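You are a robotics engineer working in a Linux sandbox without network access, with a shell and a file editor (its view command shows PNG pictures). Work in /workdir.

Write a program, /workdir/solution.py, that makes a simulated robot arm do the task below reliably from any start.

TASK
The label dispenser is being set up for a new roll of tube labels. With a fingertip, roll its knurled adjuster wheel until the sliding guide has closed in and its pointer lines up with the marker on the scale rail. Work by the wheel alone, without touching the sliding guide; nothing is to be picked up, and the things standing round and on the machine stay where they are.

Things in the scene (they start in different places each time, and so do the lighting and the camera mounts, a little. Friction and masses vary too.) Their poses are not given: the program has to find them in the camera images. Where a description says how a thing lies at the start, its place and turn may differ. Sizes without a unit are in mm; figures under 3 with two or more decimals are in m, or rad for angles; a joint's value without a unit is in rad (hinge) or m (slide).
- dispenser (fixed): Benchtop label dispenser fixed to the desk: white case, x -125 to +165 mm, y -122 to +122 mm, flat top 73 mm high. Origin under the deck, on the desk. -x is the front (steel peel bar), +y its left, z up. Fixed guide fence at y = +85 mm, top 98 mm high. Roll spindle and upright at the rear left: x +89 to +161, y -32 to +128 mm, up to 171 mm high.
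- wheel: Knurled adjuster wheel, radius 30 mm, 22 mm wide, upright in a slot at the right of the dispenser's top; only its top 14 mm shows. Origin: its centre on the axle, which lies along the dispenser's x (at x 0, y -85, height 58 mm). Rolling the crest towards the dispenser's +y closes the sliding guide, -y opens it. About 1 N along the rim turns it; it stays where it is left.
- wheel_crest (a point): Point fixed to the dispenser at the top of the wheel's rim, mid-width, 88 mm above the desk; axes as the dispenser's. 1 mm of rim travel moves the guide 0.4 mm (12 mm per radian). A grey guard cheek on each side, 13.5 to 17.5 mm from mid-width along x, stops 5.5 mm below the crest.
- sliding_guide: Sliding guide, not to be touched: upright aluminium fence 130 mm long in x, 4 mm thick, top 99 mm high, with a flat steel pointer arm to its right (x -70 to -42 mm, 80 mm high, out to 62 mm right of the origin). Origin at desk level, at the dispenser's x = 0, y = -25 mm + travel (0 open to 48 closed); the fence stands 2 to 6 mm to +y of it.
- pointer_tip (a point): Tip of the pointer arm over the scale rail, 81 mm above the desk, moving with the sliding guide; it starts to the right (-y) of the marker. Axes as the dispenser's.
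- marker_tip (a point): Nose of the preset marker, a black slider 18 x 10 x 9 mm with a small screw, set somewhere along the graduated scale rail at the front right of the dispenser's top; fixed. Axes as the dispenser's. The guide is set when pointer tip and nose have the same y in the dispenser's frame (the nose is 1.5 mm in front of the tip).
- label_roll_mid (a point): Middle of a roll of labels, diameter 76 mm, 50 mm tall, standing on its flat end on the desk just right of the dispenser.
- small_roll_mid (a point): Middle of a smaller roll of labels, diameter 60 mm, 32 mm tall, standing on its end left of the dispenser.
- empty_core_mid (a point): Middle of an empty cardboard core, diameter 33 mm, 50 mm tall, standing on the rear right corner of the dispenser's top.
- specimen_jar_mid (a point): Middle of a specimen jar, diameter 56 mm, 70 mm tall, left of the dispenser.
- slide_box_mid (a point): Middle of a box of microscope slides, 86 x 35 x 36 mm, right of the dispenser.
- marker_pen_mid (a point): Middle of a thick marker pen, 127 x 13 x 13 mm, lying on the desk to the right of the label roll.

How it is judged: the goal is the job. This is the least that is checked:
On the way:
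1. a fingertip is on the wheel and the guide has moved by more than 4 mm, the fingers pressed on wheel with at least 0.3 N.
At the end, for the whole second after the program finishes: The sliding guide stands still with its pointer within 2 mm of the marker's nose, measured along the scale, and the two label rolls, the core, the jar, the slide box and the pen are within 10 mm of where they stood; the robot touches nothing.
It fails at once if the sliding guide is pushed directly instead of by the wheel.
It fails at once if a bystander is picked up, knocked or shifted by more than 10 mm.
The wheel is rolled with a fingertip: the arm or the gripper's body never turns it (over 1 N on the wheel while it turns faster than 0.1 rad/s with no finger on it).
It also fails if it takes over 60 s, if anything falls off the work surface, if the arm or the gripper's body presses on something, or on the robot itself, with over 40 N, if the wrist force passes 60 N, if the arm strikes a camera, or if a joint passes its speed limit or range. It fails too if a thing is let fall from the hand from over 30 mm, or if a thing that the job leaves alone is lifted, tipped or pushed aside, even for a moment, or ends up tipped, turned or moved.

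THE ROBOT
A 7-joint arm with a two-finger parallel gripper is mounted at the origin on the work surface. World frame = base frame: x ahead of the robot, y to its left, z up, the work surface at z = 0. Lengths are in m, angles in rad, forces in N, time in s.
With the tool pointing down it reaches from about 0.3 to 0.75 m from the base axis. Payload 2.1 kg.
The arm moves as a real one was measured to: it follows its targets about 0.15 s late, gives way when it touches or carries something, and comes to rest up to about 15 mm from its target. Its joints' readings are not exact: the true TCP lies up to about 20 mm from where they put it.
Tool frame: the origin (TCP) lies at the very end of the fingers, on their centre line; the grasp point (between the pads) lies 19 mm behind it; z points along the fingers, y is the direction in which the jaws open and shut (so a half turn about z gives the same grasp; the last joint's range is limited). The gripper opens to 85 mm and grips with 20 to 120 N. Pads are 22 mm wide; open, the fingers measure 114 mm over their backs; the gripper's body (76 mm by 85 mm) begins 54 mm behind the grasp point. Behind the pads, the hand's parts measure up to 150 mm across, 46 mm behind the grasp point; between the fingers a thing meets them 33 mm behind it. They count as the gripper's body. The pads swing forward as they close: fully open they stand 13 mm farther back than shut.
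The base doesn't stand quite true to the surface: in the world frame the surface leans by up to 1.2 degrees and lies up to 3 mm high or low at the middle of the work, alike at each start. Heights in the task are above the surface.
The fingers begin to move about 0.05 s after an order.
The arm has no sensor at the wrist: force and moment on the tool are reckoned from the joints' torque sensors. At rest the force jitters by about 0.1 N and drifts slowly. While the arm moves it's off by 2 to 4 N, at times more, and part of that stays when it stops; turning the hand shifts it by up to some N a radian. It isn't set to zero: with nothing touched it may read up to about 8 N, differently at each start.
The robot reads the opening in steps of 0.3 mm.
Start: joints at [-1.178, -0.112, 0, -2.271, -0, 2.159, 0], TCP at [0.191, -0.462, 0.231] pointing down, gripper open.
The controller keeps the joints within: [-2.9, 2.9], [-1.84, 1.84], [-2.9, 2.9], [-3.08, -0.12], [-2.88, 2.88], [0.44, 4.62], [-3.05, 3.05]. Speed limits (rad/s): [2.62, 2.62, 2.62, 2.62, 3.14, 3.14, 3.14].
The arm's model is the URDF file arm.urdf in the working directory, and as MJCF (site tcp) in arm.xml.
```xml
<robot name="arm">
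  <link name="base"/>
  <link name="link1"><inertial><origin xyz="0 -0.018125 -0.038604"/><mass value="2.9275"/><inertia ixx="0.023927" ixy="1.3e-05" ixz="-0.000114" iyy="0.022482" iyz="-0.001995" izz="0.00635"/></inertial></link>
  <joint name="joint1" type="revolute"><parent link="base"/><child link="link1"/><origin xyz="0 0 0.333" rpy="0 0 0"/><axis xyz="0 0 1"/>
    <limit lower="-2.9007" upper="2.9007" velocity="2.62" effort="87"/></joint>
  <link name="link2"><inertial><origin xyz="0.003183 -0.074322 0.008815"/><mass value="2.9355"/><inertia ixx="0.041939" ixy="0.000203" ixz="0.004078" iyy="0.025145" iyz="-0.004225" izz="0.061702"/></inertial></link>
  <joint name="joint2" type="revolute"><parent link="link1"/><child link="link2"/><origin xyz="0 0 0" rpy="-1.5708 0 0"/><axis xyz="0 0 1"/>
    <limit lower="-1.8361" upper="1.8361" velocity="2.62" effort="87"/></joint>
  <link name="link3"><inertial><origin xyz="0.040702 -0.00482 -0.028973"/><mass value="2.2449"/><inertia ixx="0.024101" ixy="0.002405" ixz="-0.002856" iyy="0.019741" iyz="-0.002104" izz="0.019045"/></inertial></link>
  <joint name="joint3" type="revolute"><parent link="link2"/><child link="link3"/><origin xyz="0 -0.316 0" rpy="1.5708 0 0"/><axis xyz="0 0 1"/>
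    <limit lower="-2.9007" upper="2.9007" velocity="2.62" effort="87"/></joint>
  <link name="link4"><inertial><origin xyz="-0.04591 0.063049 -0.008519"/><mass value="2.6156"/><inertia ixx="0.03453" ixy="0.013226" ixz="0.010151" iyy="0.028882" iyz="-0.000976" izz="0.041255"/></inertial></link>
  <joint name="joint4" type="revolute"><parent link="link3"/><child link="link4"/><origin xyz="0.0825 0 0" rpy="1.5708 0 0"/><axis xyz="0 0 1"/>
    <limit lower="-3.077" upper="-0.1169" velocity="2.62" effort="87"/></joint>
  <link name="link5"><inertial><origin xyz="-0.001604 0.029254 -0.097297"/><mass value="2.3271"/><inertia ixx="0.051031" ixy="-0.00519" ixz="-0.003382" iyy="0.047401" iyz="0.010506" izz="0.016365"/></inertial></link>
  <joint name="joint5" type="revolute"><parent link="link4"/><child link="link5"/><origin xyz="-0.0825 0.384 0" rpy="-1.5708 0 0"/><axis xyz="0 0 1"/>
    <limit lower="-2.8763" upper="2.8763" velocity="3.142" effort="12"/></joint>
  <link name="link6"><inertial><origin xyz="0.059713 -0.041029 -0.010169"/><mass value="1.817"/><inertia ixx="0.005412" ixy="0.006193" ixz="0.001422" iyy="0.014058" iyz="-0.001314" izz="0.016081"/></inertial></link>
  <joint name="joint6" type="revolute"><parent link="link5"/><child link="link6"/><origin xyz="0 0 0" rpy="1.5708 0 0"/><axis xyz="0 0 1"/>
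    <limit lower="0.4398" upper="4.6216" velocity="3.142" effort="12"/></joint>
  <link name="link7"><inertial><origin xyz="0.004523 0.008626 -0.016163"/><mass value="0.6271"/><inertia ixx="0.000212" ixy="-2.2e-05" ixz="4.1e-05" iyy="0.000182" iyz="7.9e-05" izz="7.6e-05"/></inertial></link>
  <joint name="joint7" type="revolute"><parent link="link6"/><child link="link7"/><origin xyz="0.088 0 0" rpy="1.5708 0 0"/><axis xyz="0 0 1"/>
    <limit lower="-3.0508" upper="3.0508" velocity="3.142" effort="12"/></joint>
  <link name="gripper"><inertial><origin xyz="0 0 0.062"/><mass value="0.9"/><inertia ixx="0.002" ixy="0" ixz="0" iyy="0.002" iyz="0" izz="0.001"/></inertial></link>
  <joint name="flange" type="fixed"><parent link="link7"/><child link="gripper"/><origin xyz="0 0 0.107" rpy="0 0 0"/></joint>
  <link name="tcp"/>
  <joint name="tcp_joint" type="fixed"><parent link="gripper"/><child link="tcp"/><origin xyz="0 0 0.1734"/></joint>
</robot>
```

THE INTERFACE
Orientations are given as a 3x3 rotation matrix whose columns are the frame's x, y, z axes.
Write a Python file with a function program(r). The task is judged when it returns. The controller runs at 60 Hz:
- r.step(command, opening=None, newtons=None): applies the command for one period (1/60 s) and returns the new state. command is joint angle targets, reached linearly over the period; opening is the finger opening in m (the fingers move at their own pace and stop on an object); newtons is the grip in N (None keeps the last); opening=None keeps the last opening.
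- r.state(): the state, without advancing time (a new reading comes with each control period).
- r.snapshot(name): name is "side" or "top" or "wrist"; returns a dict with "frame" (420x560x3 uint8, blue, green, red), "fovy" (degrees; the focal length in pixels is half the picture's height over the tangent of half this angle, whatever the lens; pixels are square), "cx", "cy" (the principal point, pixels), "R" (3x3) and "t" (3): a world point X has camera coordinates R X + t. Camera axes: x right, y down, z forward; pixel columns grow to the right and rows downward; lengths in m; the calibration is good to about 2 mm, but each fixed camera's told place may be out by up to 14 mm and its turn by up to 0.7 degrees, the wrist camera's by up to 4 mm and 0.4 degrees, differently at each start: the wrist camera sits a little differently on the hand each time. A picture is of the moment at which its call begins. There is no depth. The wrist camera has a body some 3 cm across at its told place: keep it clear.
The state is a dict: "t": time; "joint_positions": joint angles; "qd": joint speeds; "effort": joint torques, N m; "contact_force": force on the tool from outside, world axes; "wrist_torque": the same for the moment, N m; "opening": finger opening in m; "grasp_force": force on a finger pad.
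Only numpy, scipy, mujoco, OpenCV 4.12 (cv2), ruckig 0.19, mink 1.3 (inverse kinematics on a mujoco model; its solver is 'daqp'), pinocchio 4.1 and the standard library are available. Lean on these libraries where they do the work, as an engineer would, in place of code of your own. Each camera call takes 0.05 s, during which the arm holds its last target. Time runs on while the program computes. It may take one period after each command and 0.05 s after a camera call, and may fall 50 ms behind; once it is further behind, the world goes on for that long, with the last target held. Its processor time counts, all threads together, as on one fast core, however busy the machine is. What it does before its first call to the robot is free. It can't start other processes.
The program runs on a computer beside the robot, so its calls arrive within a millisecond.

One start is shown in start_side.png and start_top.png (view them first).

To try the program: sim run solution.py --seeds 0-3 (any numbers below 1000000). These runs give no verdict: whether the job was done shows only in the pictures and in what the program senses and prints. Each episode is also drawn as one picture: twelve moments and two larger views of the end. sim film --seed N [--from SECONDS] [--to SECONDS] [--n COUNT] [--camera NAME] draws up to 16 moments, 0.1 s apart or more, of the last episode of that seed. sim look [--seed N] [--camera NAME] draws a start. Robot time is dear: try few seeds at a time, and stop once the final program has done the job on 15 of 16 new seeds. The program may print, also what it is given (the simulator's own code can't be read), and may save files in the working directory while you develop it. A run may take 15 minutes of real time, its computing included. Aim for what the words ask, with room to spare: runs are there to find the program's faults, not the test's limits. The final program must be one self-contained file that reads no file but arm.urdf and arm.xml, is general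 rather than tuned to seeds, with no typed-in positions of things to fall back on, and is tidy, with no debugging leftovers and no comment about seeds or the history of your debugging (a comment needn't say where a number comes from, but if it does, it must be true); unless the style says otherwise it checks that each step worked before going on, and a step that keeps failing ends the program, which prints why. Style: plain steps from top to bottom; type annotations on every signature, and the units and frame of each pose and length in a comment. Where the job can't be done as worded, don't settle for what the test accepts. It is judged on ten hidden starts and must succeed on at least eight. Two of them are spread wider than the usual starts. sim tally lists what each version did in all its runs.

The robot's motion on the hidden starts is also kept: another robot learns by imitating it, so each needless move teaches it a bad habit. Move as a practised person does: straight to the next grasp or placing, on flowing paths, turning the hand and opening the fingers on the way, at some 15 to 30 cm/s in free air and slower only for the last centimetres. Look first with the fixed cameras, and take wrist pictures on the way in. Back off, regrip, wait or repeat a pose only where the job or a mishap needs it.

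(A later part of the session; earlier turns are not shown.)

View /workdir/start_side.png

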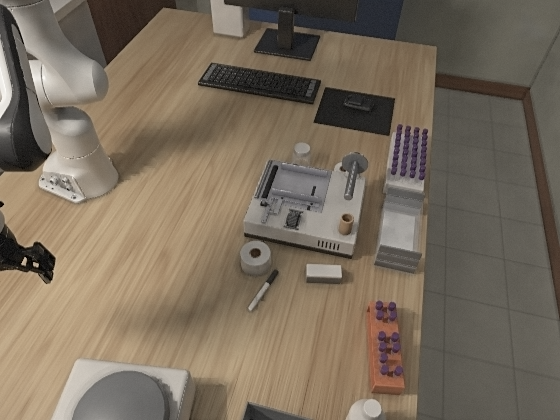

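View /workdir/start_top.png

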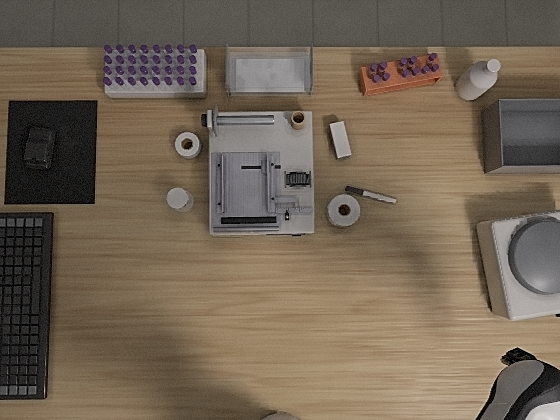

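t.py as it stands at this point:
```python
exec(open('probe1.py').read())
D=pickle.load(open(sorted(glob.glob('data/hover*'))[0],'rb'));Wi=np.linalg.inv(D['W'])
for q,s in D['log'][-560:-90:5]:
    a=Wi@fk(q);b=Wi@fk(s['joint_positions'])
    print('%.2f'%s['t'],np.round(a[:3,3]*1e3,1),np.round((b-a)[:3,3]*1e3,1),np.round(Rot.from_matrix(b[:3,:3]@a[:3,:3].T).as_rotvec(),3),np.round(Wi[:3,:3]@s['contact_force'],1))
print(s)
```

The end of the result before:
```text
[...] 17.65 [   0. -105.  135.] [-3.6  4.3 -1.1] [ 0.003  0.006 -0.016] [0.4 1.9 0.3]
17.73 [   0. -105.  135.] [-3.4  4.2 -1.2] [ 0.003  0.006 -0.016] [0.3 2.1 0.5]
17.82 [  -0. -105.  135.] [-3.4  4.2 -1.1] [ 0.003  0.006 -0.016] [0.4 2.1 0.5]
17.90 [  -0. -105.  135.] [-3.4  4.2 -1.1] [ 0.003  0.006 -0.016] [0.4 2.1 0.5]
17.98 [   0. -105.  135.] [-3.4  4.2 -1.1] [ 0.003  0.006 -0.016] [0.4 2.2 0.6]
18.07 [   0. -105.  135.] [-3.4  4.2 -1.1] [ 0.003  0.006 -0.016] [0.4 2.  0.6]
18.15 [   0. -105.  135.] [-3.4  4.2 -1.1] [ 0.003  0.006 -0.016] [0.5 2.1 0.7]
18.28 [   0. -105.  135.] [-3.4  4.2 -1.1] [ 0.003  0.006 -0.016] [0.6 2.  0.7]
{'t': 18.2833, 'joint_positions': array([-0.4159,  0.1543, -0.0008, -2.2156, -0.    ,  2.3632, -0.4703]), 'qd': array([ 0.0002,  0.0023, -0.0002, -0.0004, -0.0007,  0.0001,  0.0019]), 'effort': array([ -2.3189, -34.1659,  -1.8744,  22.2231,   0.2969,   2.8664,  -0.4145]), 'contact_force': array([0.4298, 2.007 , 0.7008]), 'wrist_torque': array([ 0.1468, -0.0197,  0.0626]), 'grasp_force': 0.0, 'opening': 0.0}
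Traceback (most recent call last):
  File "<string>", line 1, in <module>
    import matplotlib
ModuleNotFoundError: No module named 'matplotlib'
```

```bash
cd /workdir; cat > vis.py <<'E'
"""Set the label dispenser's sliding guide by rolling its wheel with a fingertip.

Units are m, rad, N and s unless a name or comment says mm. A pose is a 4x4 matrix.
"World" is the base frame as the joint readings give it. The wrist camera measures the
dispenser in that same frame, so the readings' errors cancel near the wheel.
"""
from dataclasses import dataclass
from typing import Any

import cv2
import mink
import mujoco
import numpy as np
from ruckig import InputParameter, OutputParameter, Result, Ruckig, Synchronization
from scipy.optimize import least_squares
from scipy.spatial.transform import Rotation

cv2.setNumThreads(1)

# ---------------------------------------------------------------- the dispenser's looks
DECK_HEIGHT = 0.075  # m, dispenser frame: the plane on which pictures are laid flat
POINTER_RANGE = (-0.084, -0.036)  # m, dispenser y of the pointer tip, open to closed

# Plan view, painted in order: x from, x to, y from, y to (mm, dispenser frame), brightness.
PLAN = [
    (-125, 165, -122, 122, 0.8),  # case
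    (-110, 68, -44, 118, 0.6),  # steel deck
    (-101, -86, -33, 97, 0.1),  # roller
    (26, 34, -45, 46, 0.25),  # slot of the guide
    (-18, 18, -116, -54, 0.4),  # wheel housing
    (-13, 13, -112, -58, 0.2),  # wheel
]
DESK_BRIGHTNESS = 0.4

# Straight edges: x0, y0, x1, y1, z (mm). Going from 0 to 1, the dark side is on the left.
BOLD_EDGES = [  # dispenser frame
    (-101, 94, -101, -30, 76), (-86, -30, -86, 94, 76),  # roller, long sides
    (-99, -33.5, -88, -33.5, 76), (-88, 97, -99, 97, 76),  # roller, ends
    (26.5, 44, 26.5, -44, 76), (33.5, -44, 33.5, 44, 76),  # slot, long sides
    (32, 46, 28, 46, 76),  # slot, end
    (-18, -116, 18, -116, 76), (18, -54, -18, -54, 76),  # wheel housing, end bars
    (-13, -106, -13, -111, 75), (-13, -59, -13, -64, 75),  # wheel slot, front
    (-17.5, -69, -17.5, -101, 75),  # front cheek
    (60, -121, -110, -121, 73),  # case, right side
]
TICK_EDGES = [edge for y in range(-112, -36, 5) for edge in (  # dispenser frame
    (-70.5, y - 0.4, -67.5, y - 0.4, 79), (-67.5, y + 0.4, -70.5, y + 0.4, 79))]
MARKER_EDGES = [  # dispenser frame, but y is counted from the marker's nose
    (-95, -5, -79, -5, 78), (-79, 5, -95, 5, 83),  # body
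    (-75, -1.5, -72.5, -1.5, 81), (-72.5, 1.5, -75, 1.5, 81),  # nose
]
# Round heads: x, y, z, radius (mm), +1 if dark on light or -1 if light on dark.
MARKER_SCREWS = [(-87.7, 0, 91, 3.5, -1)]  # y counted from the marker's nose
GUIDE_SCREWS = [(-45, 53, 81, 3.3, 1), (35, 53, 81, 3.3, 1)]  # y counted from the pointer tip


@dataclass
class Outline:
    """Samples of visible edges, in the dispenser frame."""
    points: np.ndarray  # n x 3, m
    normals: np.ndarray  # n x 3, unit vectors from dark to light


def outline(edges: list[tuple], spacing: float, heads: list[tuple] = ()) -> Outline:
    """Sample straight edges and round heads about every `spacing` mm."""
    points, normals = [], []
    for x0, y0, x1, y1, z in edges:
        length = np.hypot(x1 - x0, y1 - y0)
        count = int(np.clip(length / spacing, 3, 24))
        points += list(np.linspace((x0, y0, z), (x1, y1, z), count))
        normals += [((y1 - y0) / length, (x0 - x1) / length, 0)] * count
    for x, y, z, radius, sign in heads:
        for angle in np.linspace(0, 2 * np.pi, 20, endpoint=False):
            outward = np.array([np.cos(angle), np.sin(angle), 0])
            points.append((x, y, z) + radius * outward)
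            normals.append(sign * outward)
    return Outline(np.array(points) / 1000, np.array(normals))


BOLD = outline(BOLD_EDGES, 3)
TICKS = outline(TICK_EDGES, 1)
FIXED = Outline(np.vstack([BOLD.points, TICKS.points]), np.vstack([BOLD.normals, TICKS.normals]))
MARKER = outline(MARKER_EDGES, 1.5, MARKER_SCREWS)
GUIDE = outline([], 1.5, GUIDE_SCREWS)


class Failure(Exception):
    """A step did not work; the text says why."""


def make_pose(position: np.ndarray, turn: np.ndarray) -> np.ndarray:
    """Pose from a position (m) and a rotation vector (rad), both in the parent frame."""
    pose = np.eye(4)
    pose[:3, :3] = cv2.Rodrigues(np.array(turn, float))[0]
    pose[:3, 3] = position
    return pose


def transform(pose: np.ndarray, points: np.ndarray) -> np.ndarray:
    """Points (m) given in the pose's own frame, expressed in its parent frame."""
    return points @ pose[:3, :3].T + pose[:3, 3]


# ---------------------------------------------------------------- vision
class Picture:
    """A camera picture with its projection from the world frame."""

    def __init__(self, shot: dict[str, Any]) -> None:
        self.blue = shot["frame"][..., 0].astype(np.float32)  # the wooden desk is dark in blue
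        grey = cv2.cvtColor(shot["frame"], cv2.COLOR_BGR2GRAY).astype(np.float32)
        self.log_grey = np.log(cv2.GaussianBlur(grey, (0, 0), 0.6) + 15)
        focal = grey.shape[0] / 2 / np.tan(np.radians(shot["fovy"]) / 2)
        lens = np.array([[focal, 0, shot["cx"]], [0, focal, shot["cy"]], [0, 0, 1]])
        self.projection = lens @ np.column_stack([shot["R"], shot["t"]])

    def pixels(self, pose: np.ndarray, points: np.ndarray) -> np.ndarray:
        """Pixel positions of points (m) given in the frame whose world pose is `pose`."""
        rays = transform(self.projection @ pose, points)
        return rays[..., :2] / rays[..., 2:]

    def laid_flat(self, pose: np.ndarray, corner: tuple[float, float], size: tuple[int, int],
                  cell: float) -> np.ndarray:
        """Plan view at deck height: columns along x, rows along y, from `corner` (m, in `pose`)."""
        grid = np.array([[cell, 0, corner[0]], [0, cell, corner[1]], [0, 0, DECK_HEIGHT], [0, 0, 1]])
        return cv2.warpPerspective(self.blue, self.projection @ pose @ grid, size,
                                   flags=cv2.INTER_LINEAR | cv2.WARP_INVERSE_MAP,
                                   borderMode=cv2.BORDER_REPLICATE)

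    def contrast(self, pose: np.ndarray, shape: Outline, shifts: np.ndarray) -> np.ndarray:
        """Rise of log brightness across each edge sample (rows) at each shift (m, in `pose`)."""
        centres = shape.points[:, None] + shifts
        sides = []
        for step in (0.0005, -0.0005):
            where = self.pixels(pose, centres + step * shape.normals[:, None]).astype(np.float32)
            sides.append(cv2.remap(self.log_grey, where, None, cv2.INTER_LINEAR,
                                   borderMode=cv2.BORDER_CONSTANT, borderValue=np.nan))
        return np.nan_to_num(sides[0] - sides[1])


def plan_view(corner: tuple[float, float], size: tuple[int, int], cell: float) -> np.ndarray:
    """The dispenser's expected plan view from `corner` (m, dispenser frame), `cell` m a pixel."""
    x, y = np.meshgrid(1000 * (corner[0] + cell * np.arange(size[0])),
                       1000 * (corner[1] + cell * np.arange(size[1])))
    view = np.full(x.shape, DESK_BRIGHTNESS, np.float32)
    for x0, x1, y0, y1, brightness in PLAN:
        view[(x >= x0) & (x <= x1) & (y >= y0) & (y <= y1)] = brightness
    return view


def detail(view: np.ndarray) -> np.ndarray:
    """A plan view without its noise and its slow changes of light."""
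    return cv2.GaussianBlur(view, (0, 0), 0.8) - cv2.blur(view, (21, 21))


def find_dispenser(picture: Picture) -> tuple[float, np.ndarray]:
    """Match score and rough world pose of the dispenser, from the top camera."""
    cell, half, corner = 0.004, 52, (0.05, -0.6)  # m; pixels; m, world
    desk = detail(picture.laid_flat(np.eye(4), corner, (250, 300), cell))
    size = (2 * half + 1, 2 * half + 1)
    plan = detail(plan_view((-half * cell, -half * cell), size, cell))
    matches = []
    for degrees in range(-70, 71, 2):
        turned = cv2.warpAffine(plan, cv2.getRotationMatrix2D((half, half), -degrees, 1), size)
        _, score, _, place = cv2.minMaxLoc(cv2.matchTemplate(desk, turned, cv2.TM_CCOEFF_NORMED))
        matches.append((score, degrees, place))
    score, degrees, place = max(matches)
    x, y = corner + cell * (np.array(place) + half)
    return score, make_pose((x, y, 0), (0, 0, np.radians(degrees)))


def recentre(picture: Picture, pose: np.ndarray) -> np.ndarray:
    """Shift a rough world pose of the dispenser, by up to 4 cm, to match a wrist picture."""
    cell, margin, corner, size = 0.002, 22, (-0.112, -0.136), (76, 70)  # m; pixels; m; pixels
    wide_corner = (corner[0] - margin * cell, corner[1] - margin * cell)
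    wide_size = (size[0] + 2 * margin, size[1] + 2 * margin)
    plan = detail(plan_view(wide_corner, wide_size, cell))[margin:-margin, margin:-margin]
    matches = []
    for rise in np.linspace(-0.03, 0.03, 7):
        view = detail(picture.laid_flat(pose @ make_pose((0, 0, rise), (0, 0, 0)),
                                        wide_corner, wide_size, cell))
        _, score, _, place = cv2.minMaxLoc(cv2.matchTemplate(view, plan, cv2.TM_CCOEFF_NORMED))
        matches.append((score, rise, place))
    _, rise, place = max(matches)
    return pose @ make_pose((*(cell * (np.array(place) - margin)), rise), (0, 0, 0))


def fit_edges(picture: Picture, pose: np.ndarray, slack: np.ndarray) -> tuple[np.ndarray, int]:
    """Fit the dispenser's world pose to the edges in a wrist picture; also count those that fit.

    `slack` is how far the pose may be out, at the wheel's crest: x, y, z (m), then turns (rad).
    """
    def moved(change: np.ndarray) -> np.ndarray:
        step = make_pose(change[:3] + CREST, change[3:])
        step[:3, 3] -= step[:3, :3] @ CREST
        return pose @ step

    change = np.zeros(6)
    for shape, reach in ((BOLD, 0.006), (BOLD, 0.003), (FIXED, 0.0018), (FIXED, 0.001)):
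        now = moved(change)
        offsets = np.linspace(-reach, reach, 31)
        contrast = picture.contrast(now, shape, offsets[:, None] * shape.normals[:, None])
        peak = contrast.argmax(axis=1)
        seen = (contrast.max(axis=1) > 0.08) & (peak > 0) & (peak < len(offsets) - 1)
        if seen.sum() < 30:
            return pose, 0
        points, normals = shape.points[seen], shape.normals[seen]
        found = picture.pixels(now, points + offsets[peak[seen], None] * normals)
        along = picture.pixels(now, points + 0.001 * np.cross(normals, (0, 0, 1))) \
            - picture.pixels(now, points)
        across = along[:, ::-1] * (1, -1) / np.linalg.norm(along, axis=1, keepdims=True)

        def misfit(trial: np.ndarray) -> np.ndarray:
            apart = ((picture.pixels(moved(trial), points) - found) * across).sum(axis=1)
            return np.concatenate([apart, trial / slack])

        fit = least_squares(misfit, change, loss="cauchy", f_scale=max(0.6, 400 * reach),
                            x_scale=slack, max_nfev=6)
        change = fit.x
    return moved(change), int((np.abs(fit.fun[:-6]) < 1).sum())


def slide_along_scale(picture: Picture, pose: np.ndarray, shape: Outline) -> tuple[float, float]:
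    """Dispenser y (m) at which a sliding part's outline fits best, and its mean contrast there."""
    places = np.arange(POINTER_RANGE[0] - 0.003, POINTER_RANGE[1] + 0.003, 0.0001)
    contrast = picture.contrast(pose, shape, places[:, None] * (0, 1, 0))
    score = np.tanh(contrast / 0.4).mean(axis=0)
    score = cv2.GaussianBlur(score[None], (0, 0), 3)[0]
    return places[score.argmax()], score.max()

CREST=np.array([0,-.085,.088])
E
cat > t.py <<'E'
from vis import *
import pickle,glob,time
np.set_printoptions(precision=4,suppress=True,linewidth=160)
def draw(s,p,W,g,mk):
    k=3;im=cv2.resize(s['frame'],None,fx=k,fy=k,interpolation=cv2.INTER_CUBIC)
    for sh,y,c in((FIXED,0,(0,0,255)),(GUIDE,g,(0,255,0)),(MARKER,mk,(0,255,255))):
        for u in p.pixels(W,sh.points+[0,y,0]): cv2.circle(im,tuple(int(v) for v in np.round((u+.5)*k-.5)),1,c,-1)
    return im
if __name__=='__main__':
  for k,f in enumerate(sorted(glob.glob('data/hover*'))):
    D=pickle.load(open(f,'rb'));t=time.process_time();sc,W0=find_dispenser(Picture(D['top']));print(sc,time.process_time()-t)
    for j,(st,s) in enumerate(D['pics']):
        t=time.process_time();p=Picture(s);W=recentre(p,W0);t1=time.process_time();a=transform(W,CREST)
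        W,n=fit_edges(p,W,np.array([.01,.01,.01,.03,.03,.03]));t2=time.process_time()
        g=slide_along_scale(p,W,GUIDE);mk=slide_along_scale(p,W,MARKER)
        print(j,a,transform(W,CREST),Rotation.from_matrix(W[:3,:3]).as_rotvec(),n,np.r_[g,mk],'%.1f'%((mk[0]-g[0])*1e3),np.diff([t,t1,t2,time.process_time()]))
        if j==5: cv2.imwrite(f'z{k}.png',draw(s,p,W,g[0],mk[0]))
E
python t.py
```

View /workdir/z0.png

```text
0.5646369457244873 0.07563926799999998
0 [ 0.5063 -0.2064  0.098 ] [ 0.5055 -0.2095  0.0957] [-0.0573 -0.027   0.0583] 224 [-0.0758  0.5527 -0.0548  0.5408] 21.0 [0.0075 0.0157 0.0038]
1 [ 0.5082 -0.2042  0.098 ] [ 0.5073 -0.2081  0.0955] [-0.0362 -0.0451  0.0613] 222 [-0.0759  0.6143 -0.0546  0.6051] 21.3 [0.0068 0.0138 0.0035]
2 [ 0.5022 -0.2046  0.098 ] [ 0.5066 -0.2044  0.1015] [-0.1196  0.0198  0.0922] 63 [-0.0616  0.1762 -0.0642  0.1742] -2.6 [0.0066 0.0126 0.0037]
3 [ 0.5041 -0.2025  0.098 ] [ 0.5056 -0.207   0.0922] [-0.0243 -0.0176  0.0649] 185 [-0.0757  0.5908 -0.0547  0.5187] 21.0 [0.0063 0.0131 0.0039]
4 [ 0.4981 -0.2029  0.118 ] [ 0.4977 -0.2015  0.1181] [-0.115   0.0641  0.0338] 49 [-0.0841  0.2426 -0.087   0.    ] -2.9 [0.007  0.0124 0.0035]
5 [ 0.5019 -0.2007  0.098 ] [ 0.5041 -0.2006  0.0931] [-0.0335 -0.0177  0.0579] 164 [-0.0804  0.4842 -0.0602  0.5452] 20.2 [0.0068 0.0129 0.0034]
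6 [ 0.5041 -0.2025  0.088 ] [ 0.5038 -0.2061  0.0939] [-0.0489 -0.0179  0.0537] 154 [-0.0747  0.4812 -0.0554  0.5624] 19.3 [0.0078 0.0138 0.0054]
7 [ 0.5039 -0.2005  0.098 ] [ 0.505  -0.2049  0.0939] [-0.0355 -0.0196  0.0619] 182 [-0.0753  0.4714 -0.0549  0.5644] 20.4 [0.0072 0.0138 0.0036]
8 [ 0.5041 -0.2025  0.088 ] [ 0.504  -0.2059  0.0939] [-0.0461 -0.0176  0.0562] 156 [-0.0751  0.4477 -0.0553  0.572 ] 19.8 [0.0072 0.0146 0.0032]
9 [ 0.5041 -0.2025  0.098 ] [ 0.5096 -0.2004  0.0961] [-0.0684  0.0527  0.1021] 64 [-0.059   0.0934 -0.064   0.1634] -5.0 [0.0069 0.0125 0.0046]
0.5437538623809814 0.07243713299999999
0 [ 0.543  -0.0794  0.098 ] [ 0.5407 -0.081   0.0947] [-0.0376 -0.0493 -0.2806] 229 [-0.0756  0.6649 -0.0602  0.5612] 15.4 [0.0073 0.0157 0.0041]
1 [ 0.5441 -0.0756  0.098 ] [ 0.5423 -0.0799  0.0927] [-0.006  -0.0414 -0.2784] 223 [-0.0757  0.5887 -0.0599  0.4448] 15.8 [0.007  0.0149 0.0036]
2 [ 0.5391 -0.0783  0.098 ] [ 0.5398 -0.08    0.0901] [ 0.0015 -0.0435 -0.2705] 157 [-0.076   0.6458 -0.0602  0.575 ] 15.8 [0.0084 0.0132 0.0038]
3 [ 0.5416 -0.077   0.098 ] [ 0.5398 -0.0793  0.0939] [-0.0253 -0.04   -0.2786] 224 [-0.0755  0.6661 -0.0603  0.5833] 15.2 [0.0068 0.0144 0.0038]
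4 [ 0.5416 -0.077   0.088 ] [ 0.5389 -0.0783  0.0939] [-0.03   -0.0468 -0.2747] 187 [-0.0759  0.6624 -0.0629  0.0495] 13.0 [0.0074 0.0137 0.0037]
5 [ 0.5397 -0.0764  0.088 ] [ 0.5389 -0.0778  0.0933] [-0.022  -0.0404 -0.2757] 204 [-0.0755  0.6076 -0.0603  0.5859] 15.2 [0.0075 0.0141 0.0038]
6 [ 0.5397 -0.0764  0.088 ] [ 0.5385 -0.0782  0.0932] [-0.0266 -0.0417 -0.2778] 176 [-0.0754  0.5854 -0.0606  0.5952] 14.8 [0.0077 0.0133 0.0037]
7 [ 0.5408 -0.0726  0.098 ] [ 0.5393 -0.0776  0.0928] [-0.0098 -0.036  -0.2759] 206 [-0.0753  0.4827 -0.06    0.6965] 15.3 [0.0072 0.0131 0.0034]
8 [ 0.5397 -0.0764  0.088 ] [ 0.5384 -0.0781  0.0933] [-0.0272 -0.0438 -0.2777] 177 [-0.0755  0.5866 -0.0606  0.555 ] 14.9 [0.007  0.0137 0.0038]
9 [ 0.5402 -0.0745  0.098 ] [ 0.542  -0.0777  0.0998] [-0.0407 -0.0177 -0.2477] 83 [-0.0588  0.1342 -0.0598  0.2854] -1.0 [0.0073 0.0134 0.0035]
```

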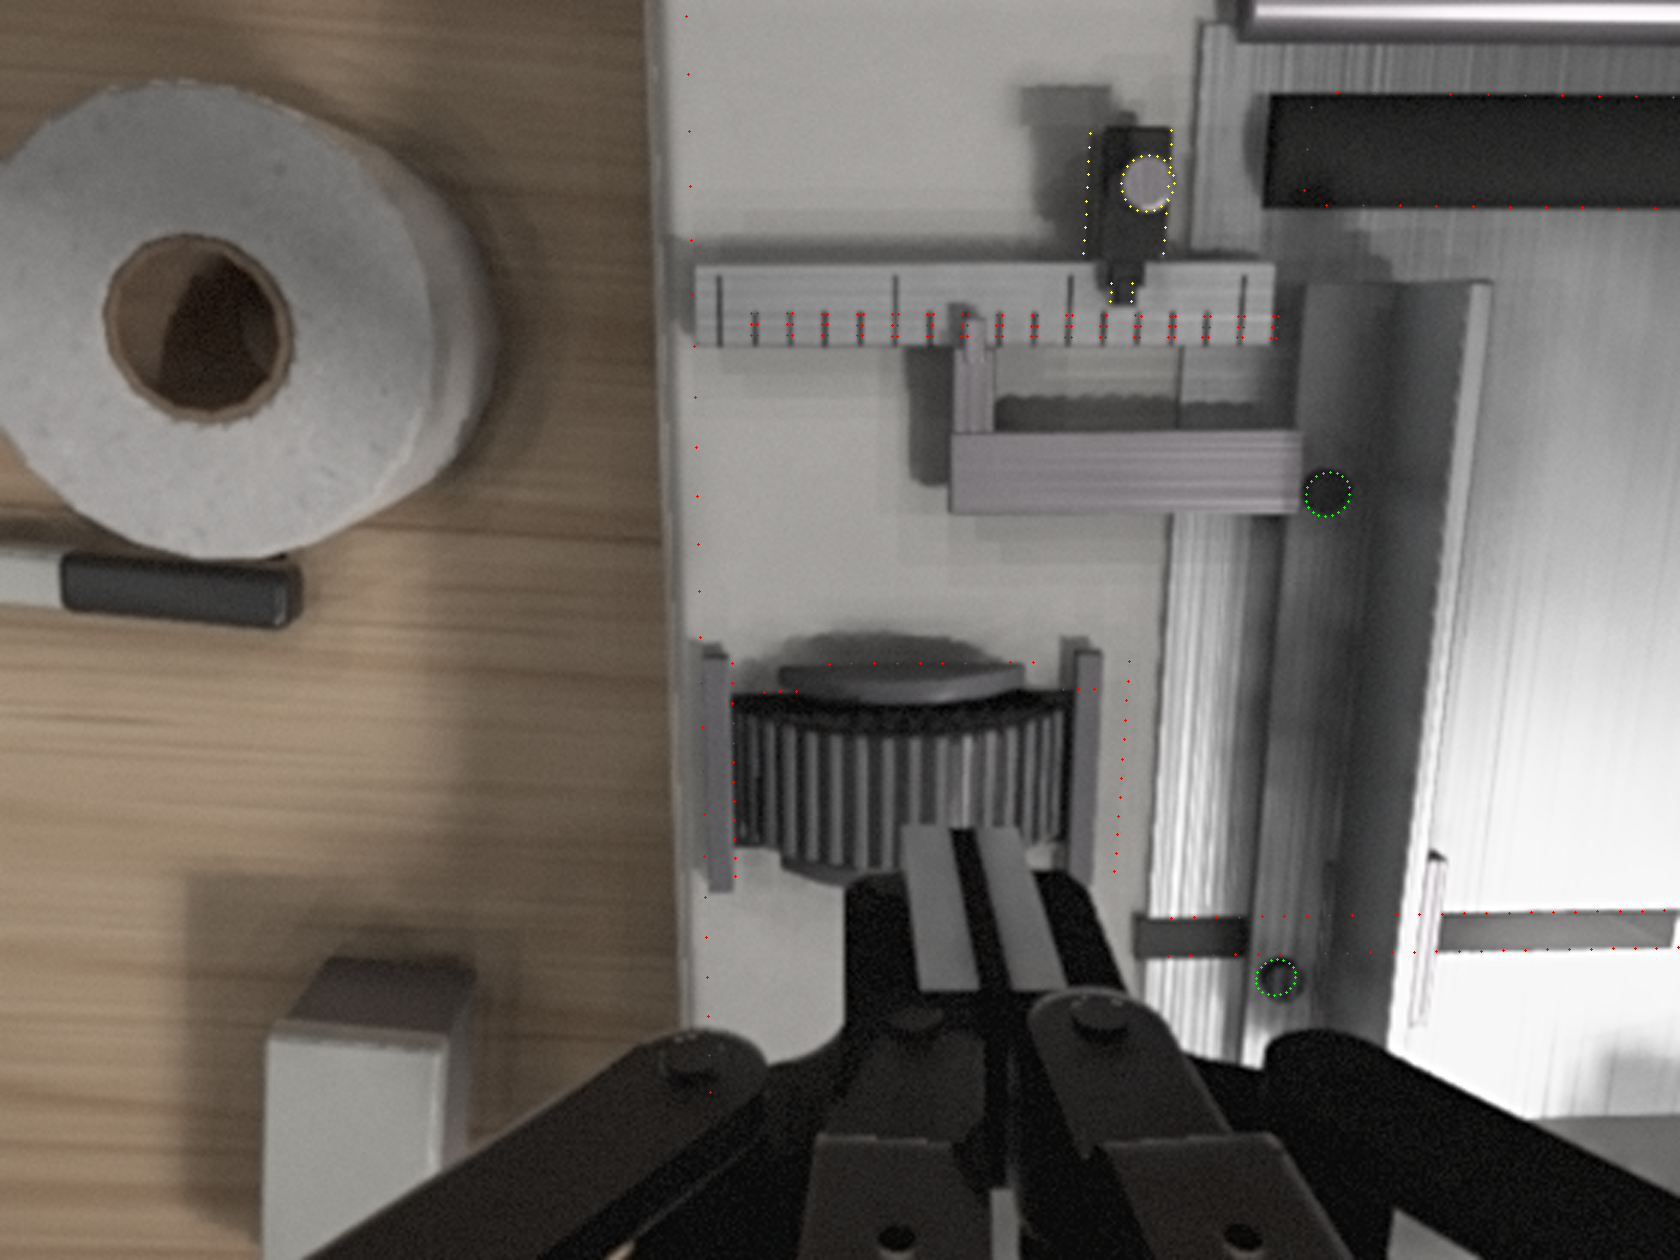

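```bash
cd /workdir; python - <<'E'
s=open('vis.py').read()
a=s.index('BOLD_EDGES = [');b=s.index('MARKER_EDGES = [')
s=s[:a]+'''BOLD_EDGES = [  # dispenser frame
    (-101, 94, -101, -30, 76), (-86, -30, -86, 94, 76),  # roller, long sides
    (-99, -33.5, -88, -33.5, 76), (-88, 97, -99, 97, 76),  # roller, ends
    (26.5, 44, 26.5, -44, 76), (33.5, -44, 33.5, 44, 76),  # slot, long sides
    (32, 46, 28, 46, 76), (28, -45.5, 32, -45.5, 76),  # slot, ends
    (-18, -116, 18, -116, 76), (18, -54, -18, -54, 76),  # wheel housing, end bars
    (-12, -112, 10, -112, 76), (10, -58, -12, -58, 76),  # wheel slot, ends
    (-13, -106, -13, -111, 75), (-13, -59, -13, -64, 75),  # wheel slot, front
    (-17.5, -69, -17.5, -101, 75),  # front cheek
    (60, -121, -110, -121, 73),  # case, right side
]
TICKS_MM = [(-70.5, -67.5, y) for y in range(-112, -36, 5)] + \\
    [(-75.5, -71.5, y) for y in range(-112, -36, 25)]  # x from, x to, y
TICK_EDGES = [edge for x0, x1, y in TICKS_MM for edge in (  # dispenser frame
    (x0, y - 0.45, x1, y - 0.45, 79), (x1, y + 0.45, x0, y + 0.45, 79))]
'''+s[b:]
s=s.replace("count = int(np.clip(length / spacing, 3, 24))","count = int(np.clip(length / spacing, 3, 16))").replace("outline(BOLD_EDGES, 3)","outline(BOLD_EDGES, 1.5)")
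s=s.replace('''        self.blue = shot["frame"][..., 0].astype(np.float32)  # the wooden desk is dark in blue
        grey = cv2.cvtColor(shot["frame"], cv2.COLOR_BGR2GRAY).astype(np.float32)
        self.log_grey = np.log(cv2.GaussianBlur(grey, (0, 0), 0.6) + 15)
        focal = grey.shape''','''        self.blue = shot["frame"][..., 0].astype(np.float32)  # the wooden desk is dark in blue
        self.log_blue = np.log(cv2.GaussianBlur(self.blue, (0, 0), 0.6) + 25)
        focal = self.blue.shape''').replace("self.log_grey","self.log_blue")
open('vis.py','w').write(s)
E
cat > fitmodel.py <<'E'
import sys
from vis import *
import vis,pickle,glob
from scipy.sparse import lil_matrix
np.set_printoptions(precision=2,suppress=True,linewidth=170)
def load():
    eps=[]
    for f in sorted(glob.glob('data/hover*')):
        D=pickle.load(open(f,'rb'));sc,W=find_dispenser(Picture(D['top']));P=[Picture(s) for _,s in D['pics']]
        W=recentre(P[0],W);W,_=fit_edges(P[0],W,np.array([.01]*3+[.03]*3));ep=[]
        for p in P:
            W,n=fit_edges(p,W,np.array([.003]*3+[.01]*3));g=slide_along_scale(p,W,GUIDE);m=slide_along_scale(p,W,MARKER)
            print(n,np.r_[g,m]*[1e3,1,1e3,1],transform(W,CREST)*1e3,Rotation.from_matrix(W[:3,:3]).as_rotvec()*100)
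            if m[1]>.3 and g[1]>.3: ep.append((p,W,g[0],m[0]))
        eps.append(ep)
    return eps
def joint(eps):
    groups=[('b',e,outline([e],1.5),0) for e in BOLD_EDGES]+[('m',e,outline([e],1.5),2) for e in MARKER_EDGES]+[('ms',h,outline([],1,[h]),2) for h in MARKER_SCREWS]+[('gs',h,outline([],1,[h]),1) for h in GUIDE_SCREWS]+[('t',(),TICKS,0)]
    G=len(groups);imgs=[(k,)+x for k,ep in enumerate(eps) for x in ep];N=len(imgs);E=len(eps)
    P=np.vstack([g[2].points for g in groups]);Nn=np.vstack([g[2].normals for g in groups]);gi=np.concatenate([[i]*len(g[2].points) for i,g in enumerate(groups)]);kind=np.array([g[3] for g in groups])[gi]
    # per group: normal offset, dz, dx ; per image: pose6 + guide ; per episode: marker, rotation3
    x=np.zeros(3*G+7*N+4*E)
    for k,ep in enumerate(eps):
        x[3*G+7*N+4*k]=np.median([e[3] for e in ep])*1e3;x[3*G+7*N+4*k+1:][:3]=np.mean([Rotation.from_matrix(e[1][:3,:3]).as_rotvec() for e in ep],0)*1e3
    def model(x,j):
        a=x[:3*G].reshape(G,3)/1e3;c=x[3*G+7*j:][:7]/1e3;k,p,W,g,m=imgs[j]
        st=make_pose(c[:3]+CREST,c[3:6]);st[:3,3]-=st[:3,:3]@CREST
        Q=P+Nn*a[gi,:1];Q[:,2]+=a[gi,1];Q[:,0]+=a[gi,2];Q[:,1]+=np.array([0,g+c[6],x[3*G+7*N+4*k]/1e3])[kind]
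        return W@st,Q
    sig=np.array([{'b':(2,2,1e-3),'m':(1,3,1e-3),'ms':(1,3,1),'gs':(1,2,1),'t':(1,1e-3,1e-3)}[g[0]] for g in groups])
    for reach in(.002,.0012):
        M=[]
        for j in range(N):
            W,Q=model(x,j);p=imgs[j][1];off=np.linspace(-reach,reach,61);c=p.contrast(W,Outline(Q,Nn),off[:,None]*Nn[:,None]);pk=c.argmax(1);ok=(c.max(1)>.08)&(pk>0)&(pk<60)
            al=p.pixels(W,Q+.001*np.cross(Nn,(0,0,1)))-p.pixels(W,Q);ac=al[:,::-1]*(1,-1)/np.linalg.norm(al,axis=1,keepdims=True)
            M.append((ok,p.pixels(W,Q+off[pk,None]*Nn)[ok],ac[ok]))
        def res(x):
            R=[]
            for j in range(N):
                W,Q=model(x,j);ok,f,ac=M[j];R.append(((imgs[j][1].pixels(W,Q[ok])-f)*ac).sum(1));R.append((cv2.Rodrigues(W[:3,:3])[0].ravel()*1e3-x[3*G+7*N+4*imgs[j][0]+1:][:3])/10)
            return np.concatenate(R+[(x[:3*G].reshape(G,3)/sig).ravel()])
        n=len(res(x));S=lil_matrix((n,len(x)));r=0;lab=[]
        for j in range(N):
            l=M[j][0].sum()+3;S[r:r+l,3*G+7*j:3*G+7*j+7]=1;S[r:r+l,3*G+7*N+4*imgs[j][0]:3*G+7*N+4*imgs[j][0]+4]=1
            for c in range(3): S[r+np.arange(l-3),3*gi[M[j][0]]+c]=1
            r+=l;lab+=list(gi[M[j][0]])+[-1]*3
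        S[r+np.arange(3*G),np.arange(3*G)]=1
        from scipy.optimize._numdiff import approx_derivative,group_columns
        S=S.tocsr();gr=group_columns(S)
        for it in range(8):
            f=res(x);J=approx_derivative(res,x,method='2-point',abs_step=1e-4,sparsity=(S,gr));w=1/(1+(f/.5)**2);w[r:]=1
            JW=J.multiply(w[:,None]).tocsr();x=x-np.linalg.solve((J.T@JW).toarray()+1e-6*np.eye(len(x)),JW.T@f)
    lab=np.array(lab);f=res(x)[:len(lab)]
    for i,g in enumerate(groups): print(g[0],g[1],'n',g[2].normals[0,:2],'off,dz,dx',x[3*i:3*i+3],'seen %.2f med %.2f'%((lab==i).sum()/N/len(g[2].points),np.median(abs(f[lab==i]))))
    print(x[3*G+7*N:].reshape(E,4))
if __name__=='__main__': joint(load())
E
python fitmodel.py
```

```text
251 [-75.9    0.51 -54.6    0.52] [ 505.76 -209.3    93.65] [-3.89 -3.17  6.13]
266 [-75.9    0.55 -54.5    0.57] [ 507.42 -208.06   95.37] [-3.93 -4.73  6.29]
85 [-73.5    0.4  -57.4    0.19] [ 505.34 -206.49  102.88] [-23.36   0.79   7.44]
204 [-75.7    0.51 -55.     0.42] [ 505.85 -206.33   95.08] [-8.01 -1.5   6.88]
129 [-59.1    0.13 -57.7    0.07] [ 509.43 -204.05   94.67] [-10.48   0.42   7.67]
214 [-76.1    0.48 -54.9    0.53] [ 504.55 -204.86   93.34] [-2.94 -3.12  6.7 ]
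205 [-76.4    0.53 -54.8    0.55] [ 504.2  -204.94   92.55] [-2.36 -3.18  6.87]
210 [-75.8    0.49 -54.7    0.55] [ 504.92 -204.6    93.67] [-2.95 -3.05  6.64]
198 [-76.6    0.47 -54.8    0.55] [ 504.54 -204.79   92.45] [-2.3  -2.81  7.03]
133 [-54.5    0.14 -55.     0.17] [ 508.78 -204.83  100.02] [-11.33   1.02   9.71]
243 [-75.6    0.59 -60.2    0.54] [540.9  -81.05  93.65] [ -2.66  -4.65 -28.  ]
268 [-75.7    0.52 -60.     0.44] [542.08 -79.72  93.06] [ -2.14  -5.69 -27.66]
227 [-75.9    0.59 -60.4    0.57] [538.85 -80.39  92.59] [ -1.97  -4.76 -27.57]
264 [-75.6    0.6  -60.2    0.55] [539.66 -79.18  93.9 ] [ -2.5   -4.71 -27.77]
232 [-75.8    0.58 -60.9    0.05] [538.95 -78.39  93.38] [ -2.68  -4.54 -27.54]
244 [-75.7    0.55 -60.3    0.52] [538.63 -77.62  93.66] [ -2.25  -4.91 -27.43]
223 [-75.9    0.51 -60.5    0.46] [538.11 -77.91  93.94] [ -2.62  -5.24 -27.47]
255 [-75.4    0.46 -60.     0.66] [539.11 -77.39  93.26] [ -1.44  -4.7  -27.43]
218 [-75.9    0.52 -60.6    0.43] [538.16 -77.86  93.92] [ -2.54  -5.01 -27.45]
219 [-76.2    0.37 -60.3    0.4 ] [537.69 -76.35  95.46] [ -1.99  -7.21 -28.01]
b (-101, 94, -101, -30, 76) n [-1.  0.] off,dz,dx [-0.54  0.67  0.  ] seen 0.58 med 0.21
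b (-86, -30, -86, 94, 76) n [1. 0.] off,dz,dx [ 0.55 -0.4   0.  ] seen 0.61 med 0.21
b (-99, -33.5, -88, -33.5, 76) n [ 0. -1.] off,dz,dx [ 0.38 -0.61  0.  ] seen 1.00 med 0.18
b (-88, 97, -99, 97, 76) n [0. 1.] off,dz,dx [-2.12 -0.13 -0.  ] seen 0.25 med 0.41
b (26.5, 44, 26.5, -44, 76) n [-1.  0.] off,dz,dx [ 0.04 -0.88 -0.  ] seen 0.55 med 0.24
b (33.5, -44, 33.5, 44, 76) n [1. 0.] off,dz,dx [-0.35  0.25 -0.  ] seen 0.53 med 0.19
b (32, 46, 28, 46, 76) n [0. 1.] off,dz,dx [-0.62 -0.09  0.  ] seen 0.65 med 0.18
b (28, -45.5, 32, -45.5, 76) n [ 0. -1.] off,dz,dx [ 0.3 -1.6  0. ] seen 0.79 med 0.22
b (-18, -116, 18, -116, 76) n [ 0. -1.] off,dz,dx [ 0.36 -0.12  0.  ] seen 0.66 med 0.19
b (18, -54, -18, -54, 76) n [0. 1.] off,dz,dx [ 0.01  0.63 -0.  ] seen 0.97 med 0.19
b (-12, -112, 10, -112, 76) n [ 0. -1.] off,dz,dx [-0.34  0.34  0.  ] seen 1.00 med 0.16
b (10, -58, -12, -58, 76) n [0. 1.] off,dz,dx [-0.16  0.78 -0.  ] seen 1.00 med 0.16
b (-13, -106, -13, -111, 75) n [-1.  0.] off,dz,dx [-0.03 -0.26  0.  ] seen 1.00 med 0.13
b (-13, -59, -13, -64, 75) n [-1.  0.] off,dz,dx [-0.07 -0.07  0.  ] seen 1.00 med 0.23
b (-17.5, -69, -17.5, -101, 75) n [-1.  0.] off,dz,dx [-0.02 -1.03  0.  ] seen 0.79 med 0.21
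b (60, -121, -110, -121, 73) n [0. 1.] off,dz,dx [-1.24 -4.43 -0.  ] seen 0.90 med 0.18
m (-95, -5, -79, -5, 78) n [ 0. -1.] off,dz,dx [-0.54 -3.91 -0.  ] seen 0.82 med 0.44
m (-79, 5, -95, 5, 83) n [0. 1.] off,dz,dx [-0.33 -0.23 -0.  ] seen 0.88 med 0.34
m (-75, -1.5, -72.5, -1.5, 81) n [ 0. -1.] off,dz,dx [ 0.81 -1.58  0.  ] seen 0.96 med 0.45
m (-72.5, 1.5, -75, 1.5, 81) n [0. 1.] off,dz,dx [-0.29  1.06 -0.  ] seen 1.00 med 0.37
ms (-87.7, 0, 91, 3.5, -1) n [-1. -0.] off,dz,dx [-0.05 -1.37  0.12] seen 0.99 med 0.26
gs (-45, 53, 81, 3.3, 1) n [1. 0.] off,dz,dx [ 0.16 -0.31 -0.13] seen 1.00 med 0.35
gs (35, 53, 81, 3.3, 1) n [1. 0.] off,dz,dx [ 0.32 -0.03 -0.19] seen 0.94 med 0.43
t () n [ 0. -1.] off,dz,dx [0.15 0.   0.  ] seen 0.96 med 0.17
[[ -54.39  -26.04  -32.44   64.96]
 [ -59.95   -6.41  -41.8  -274.34]]
```

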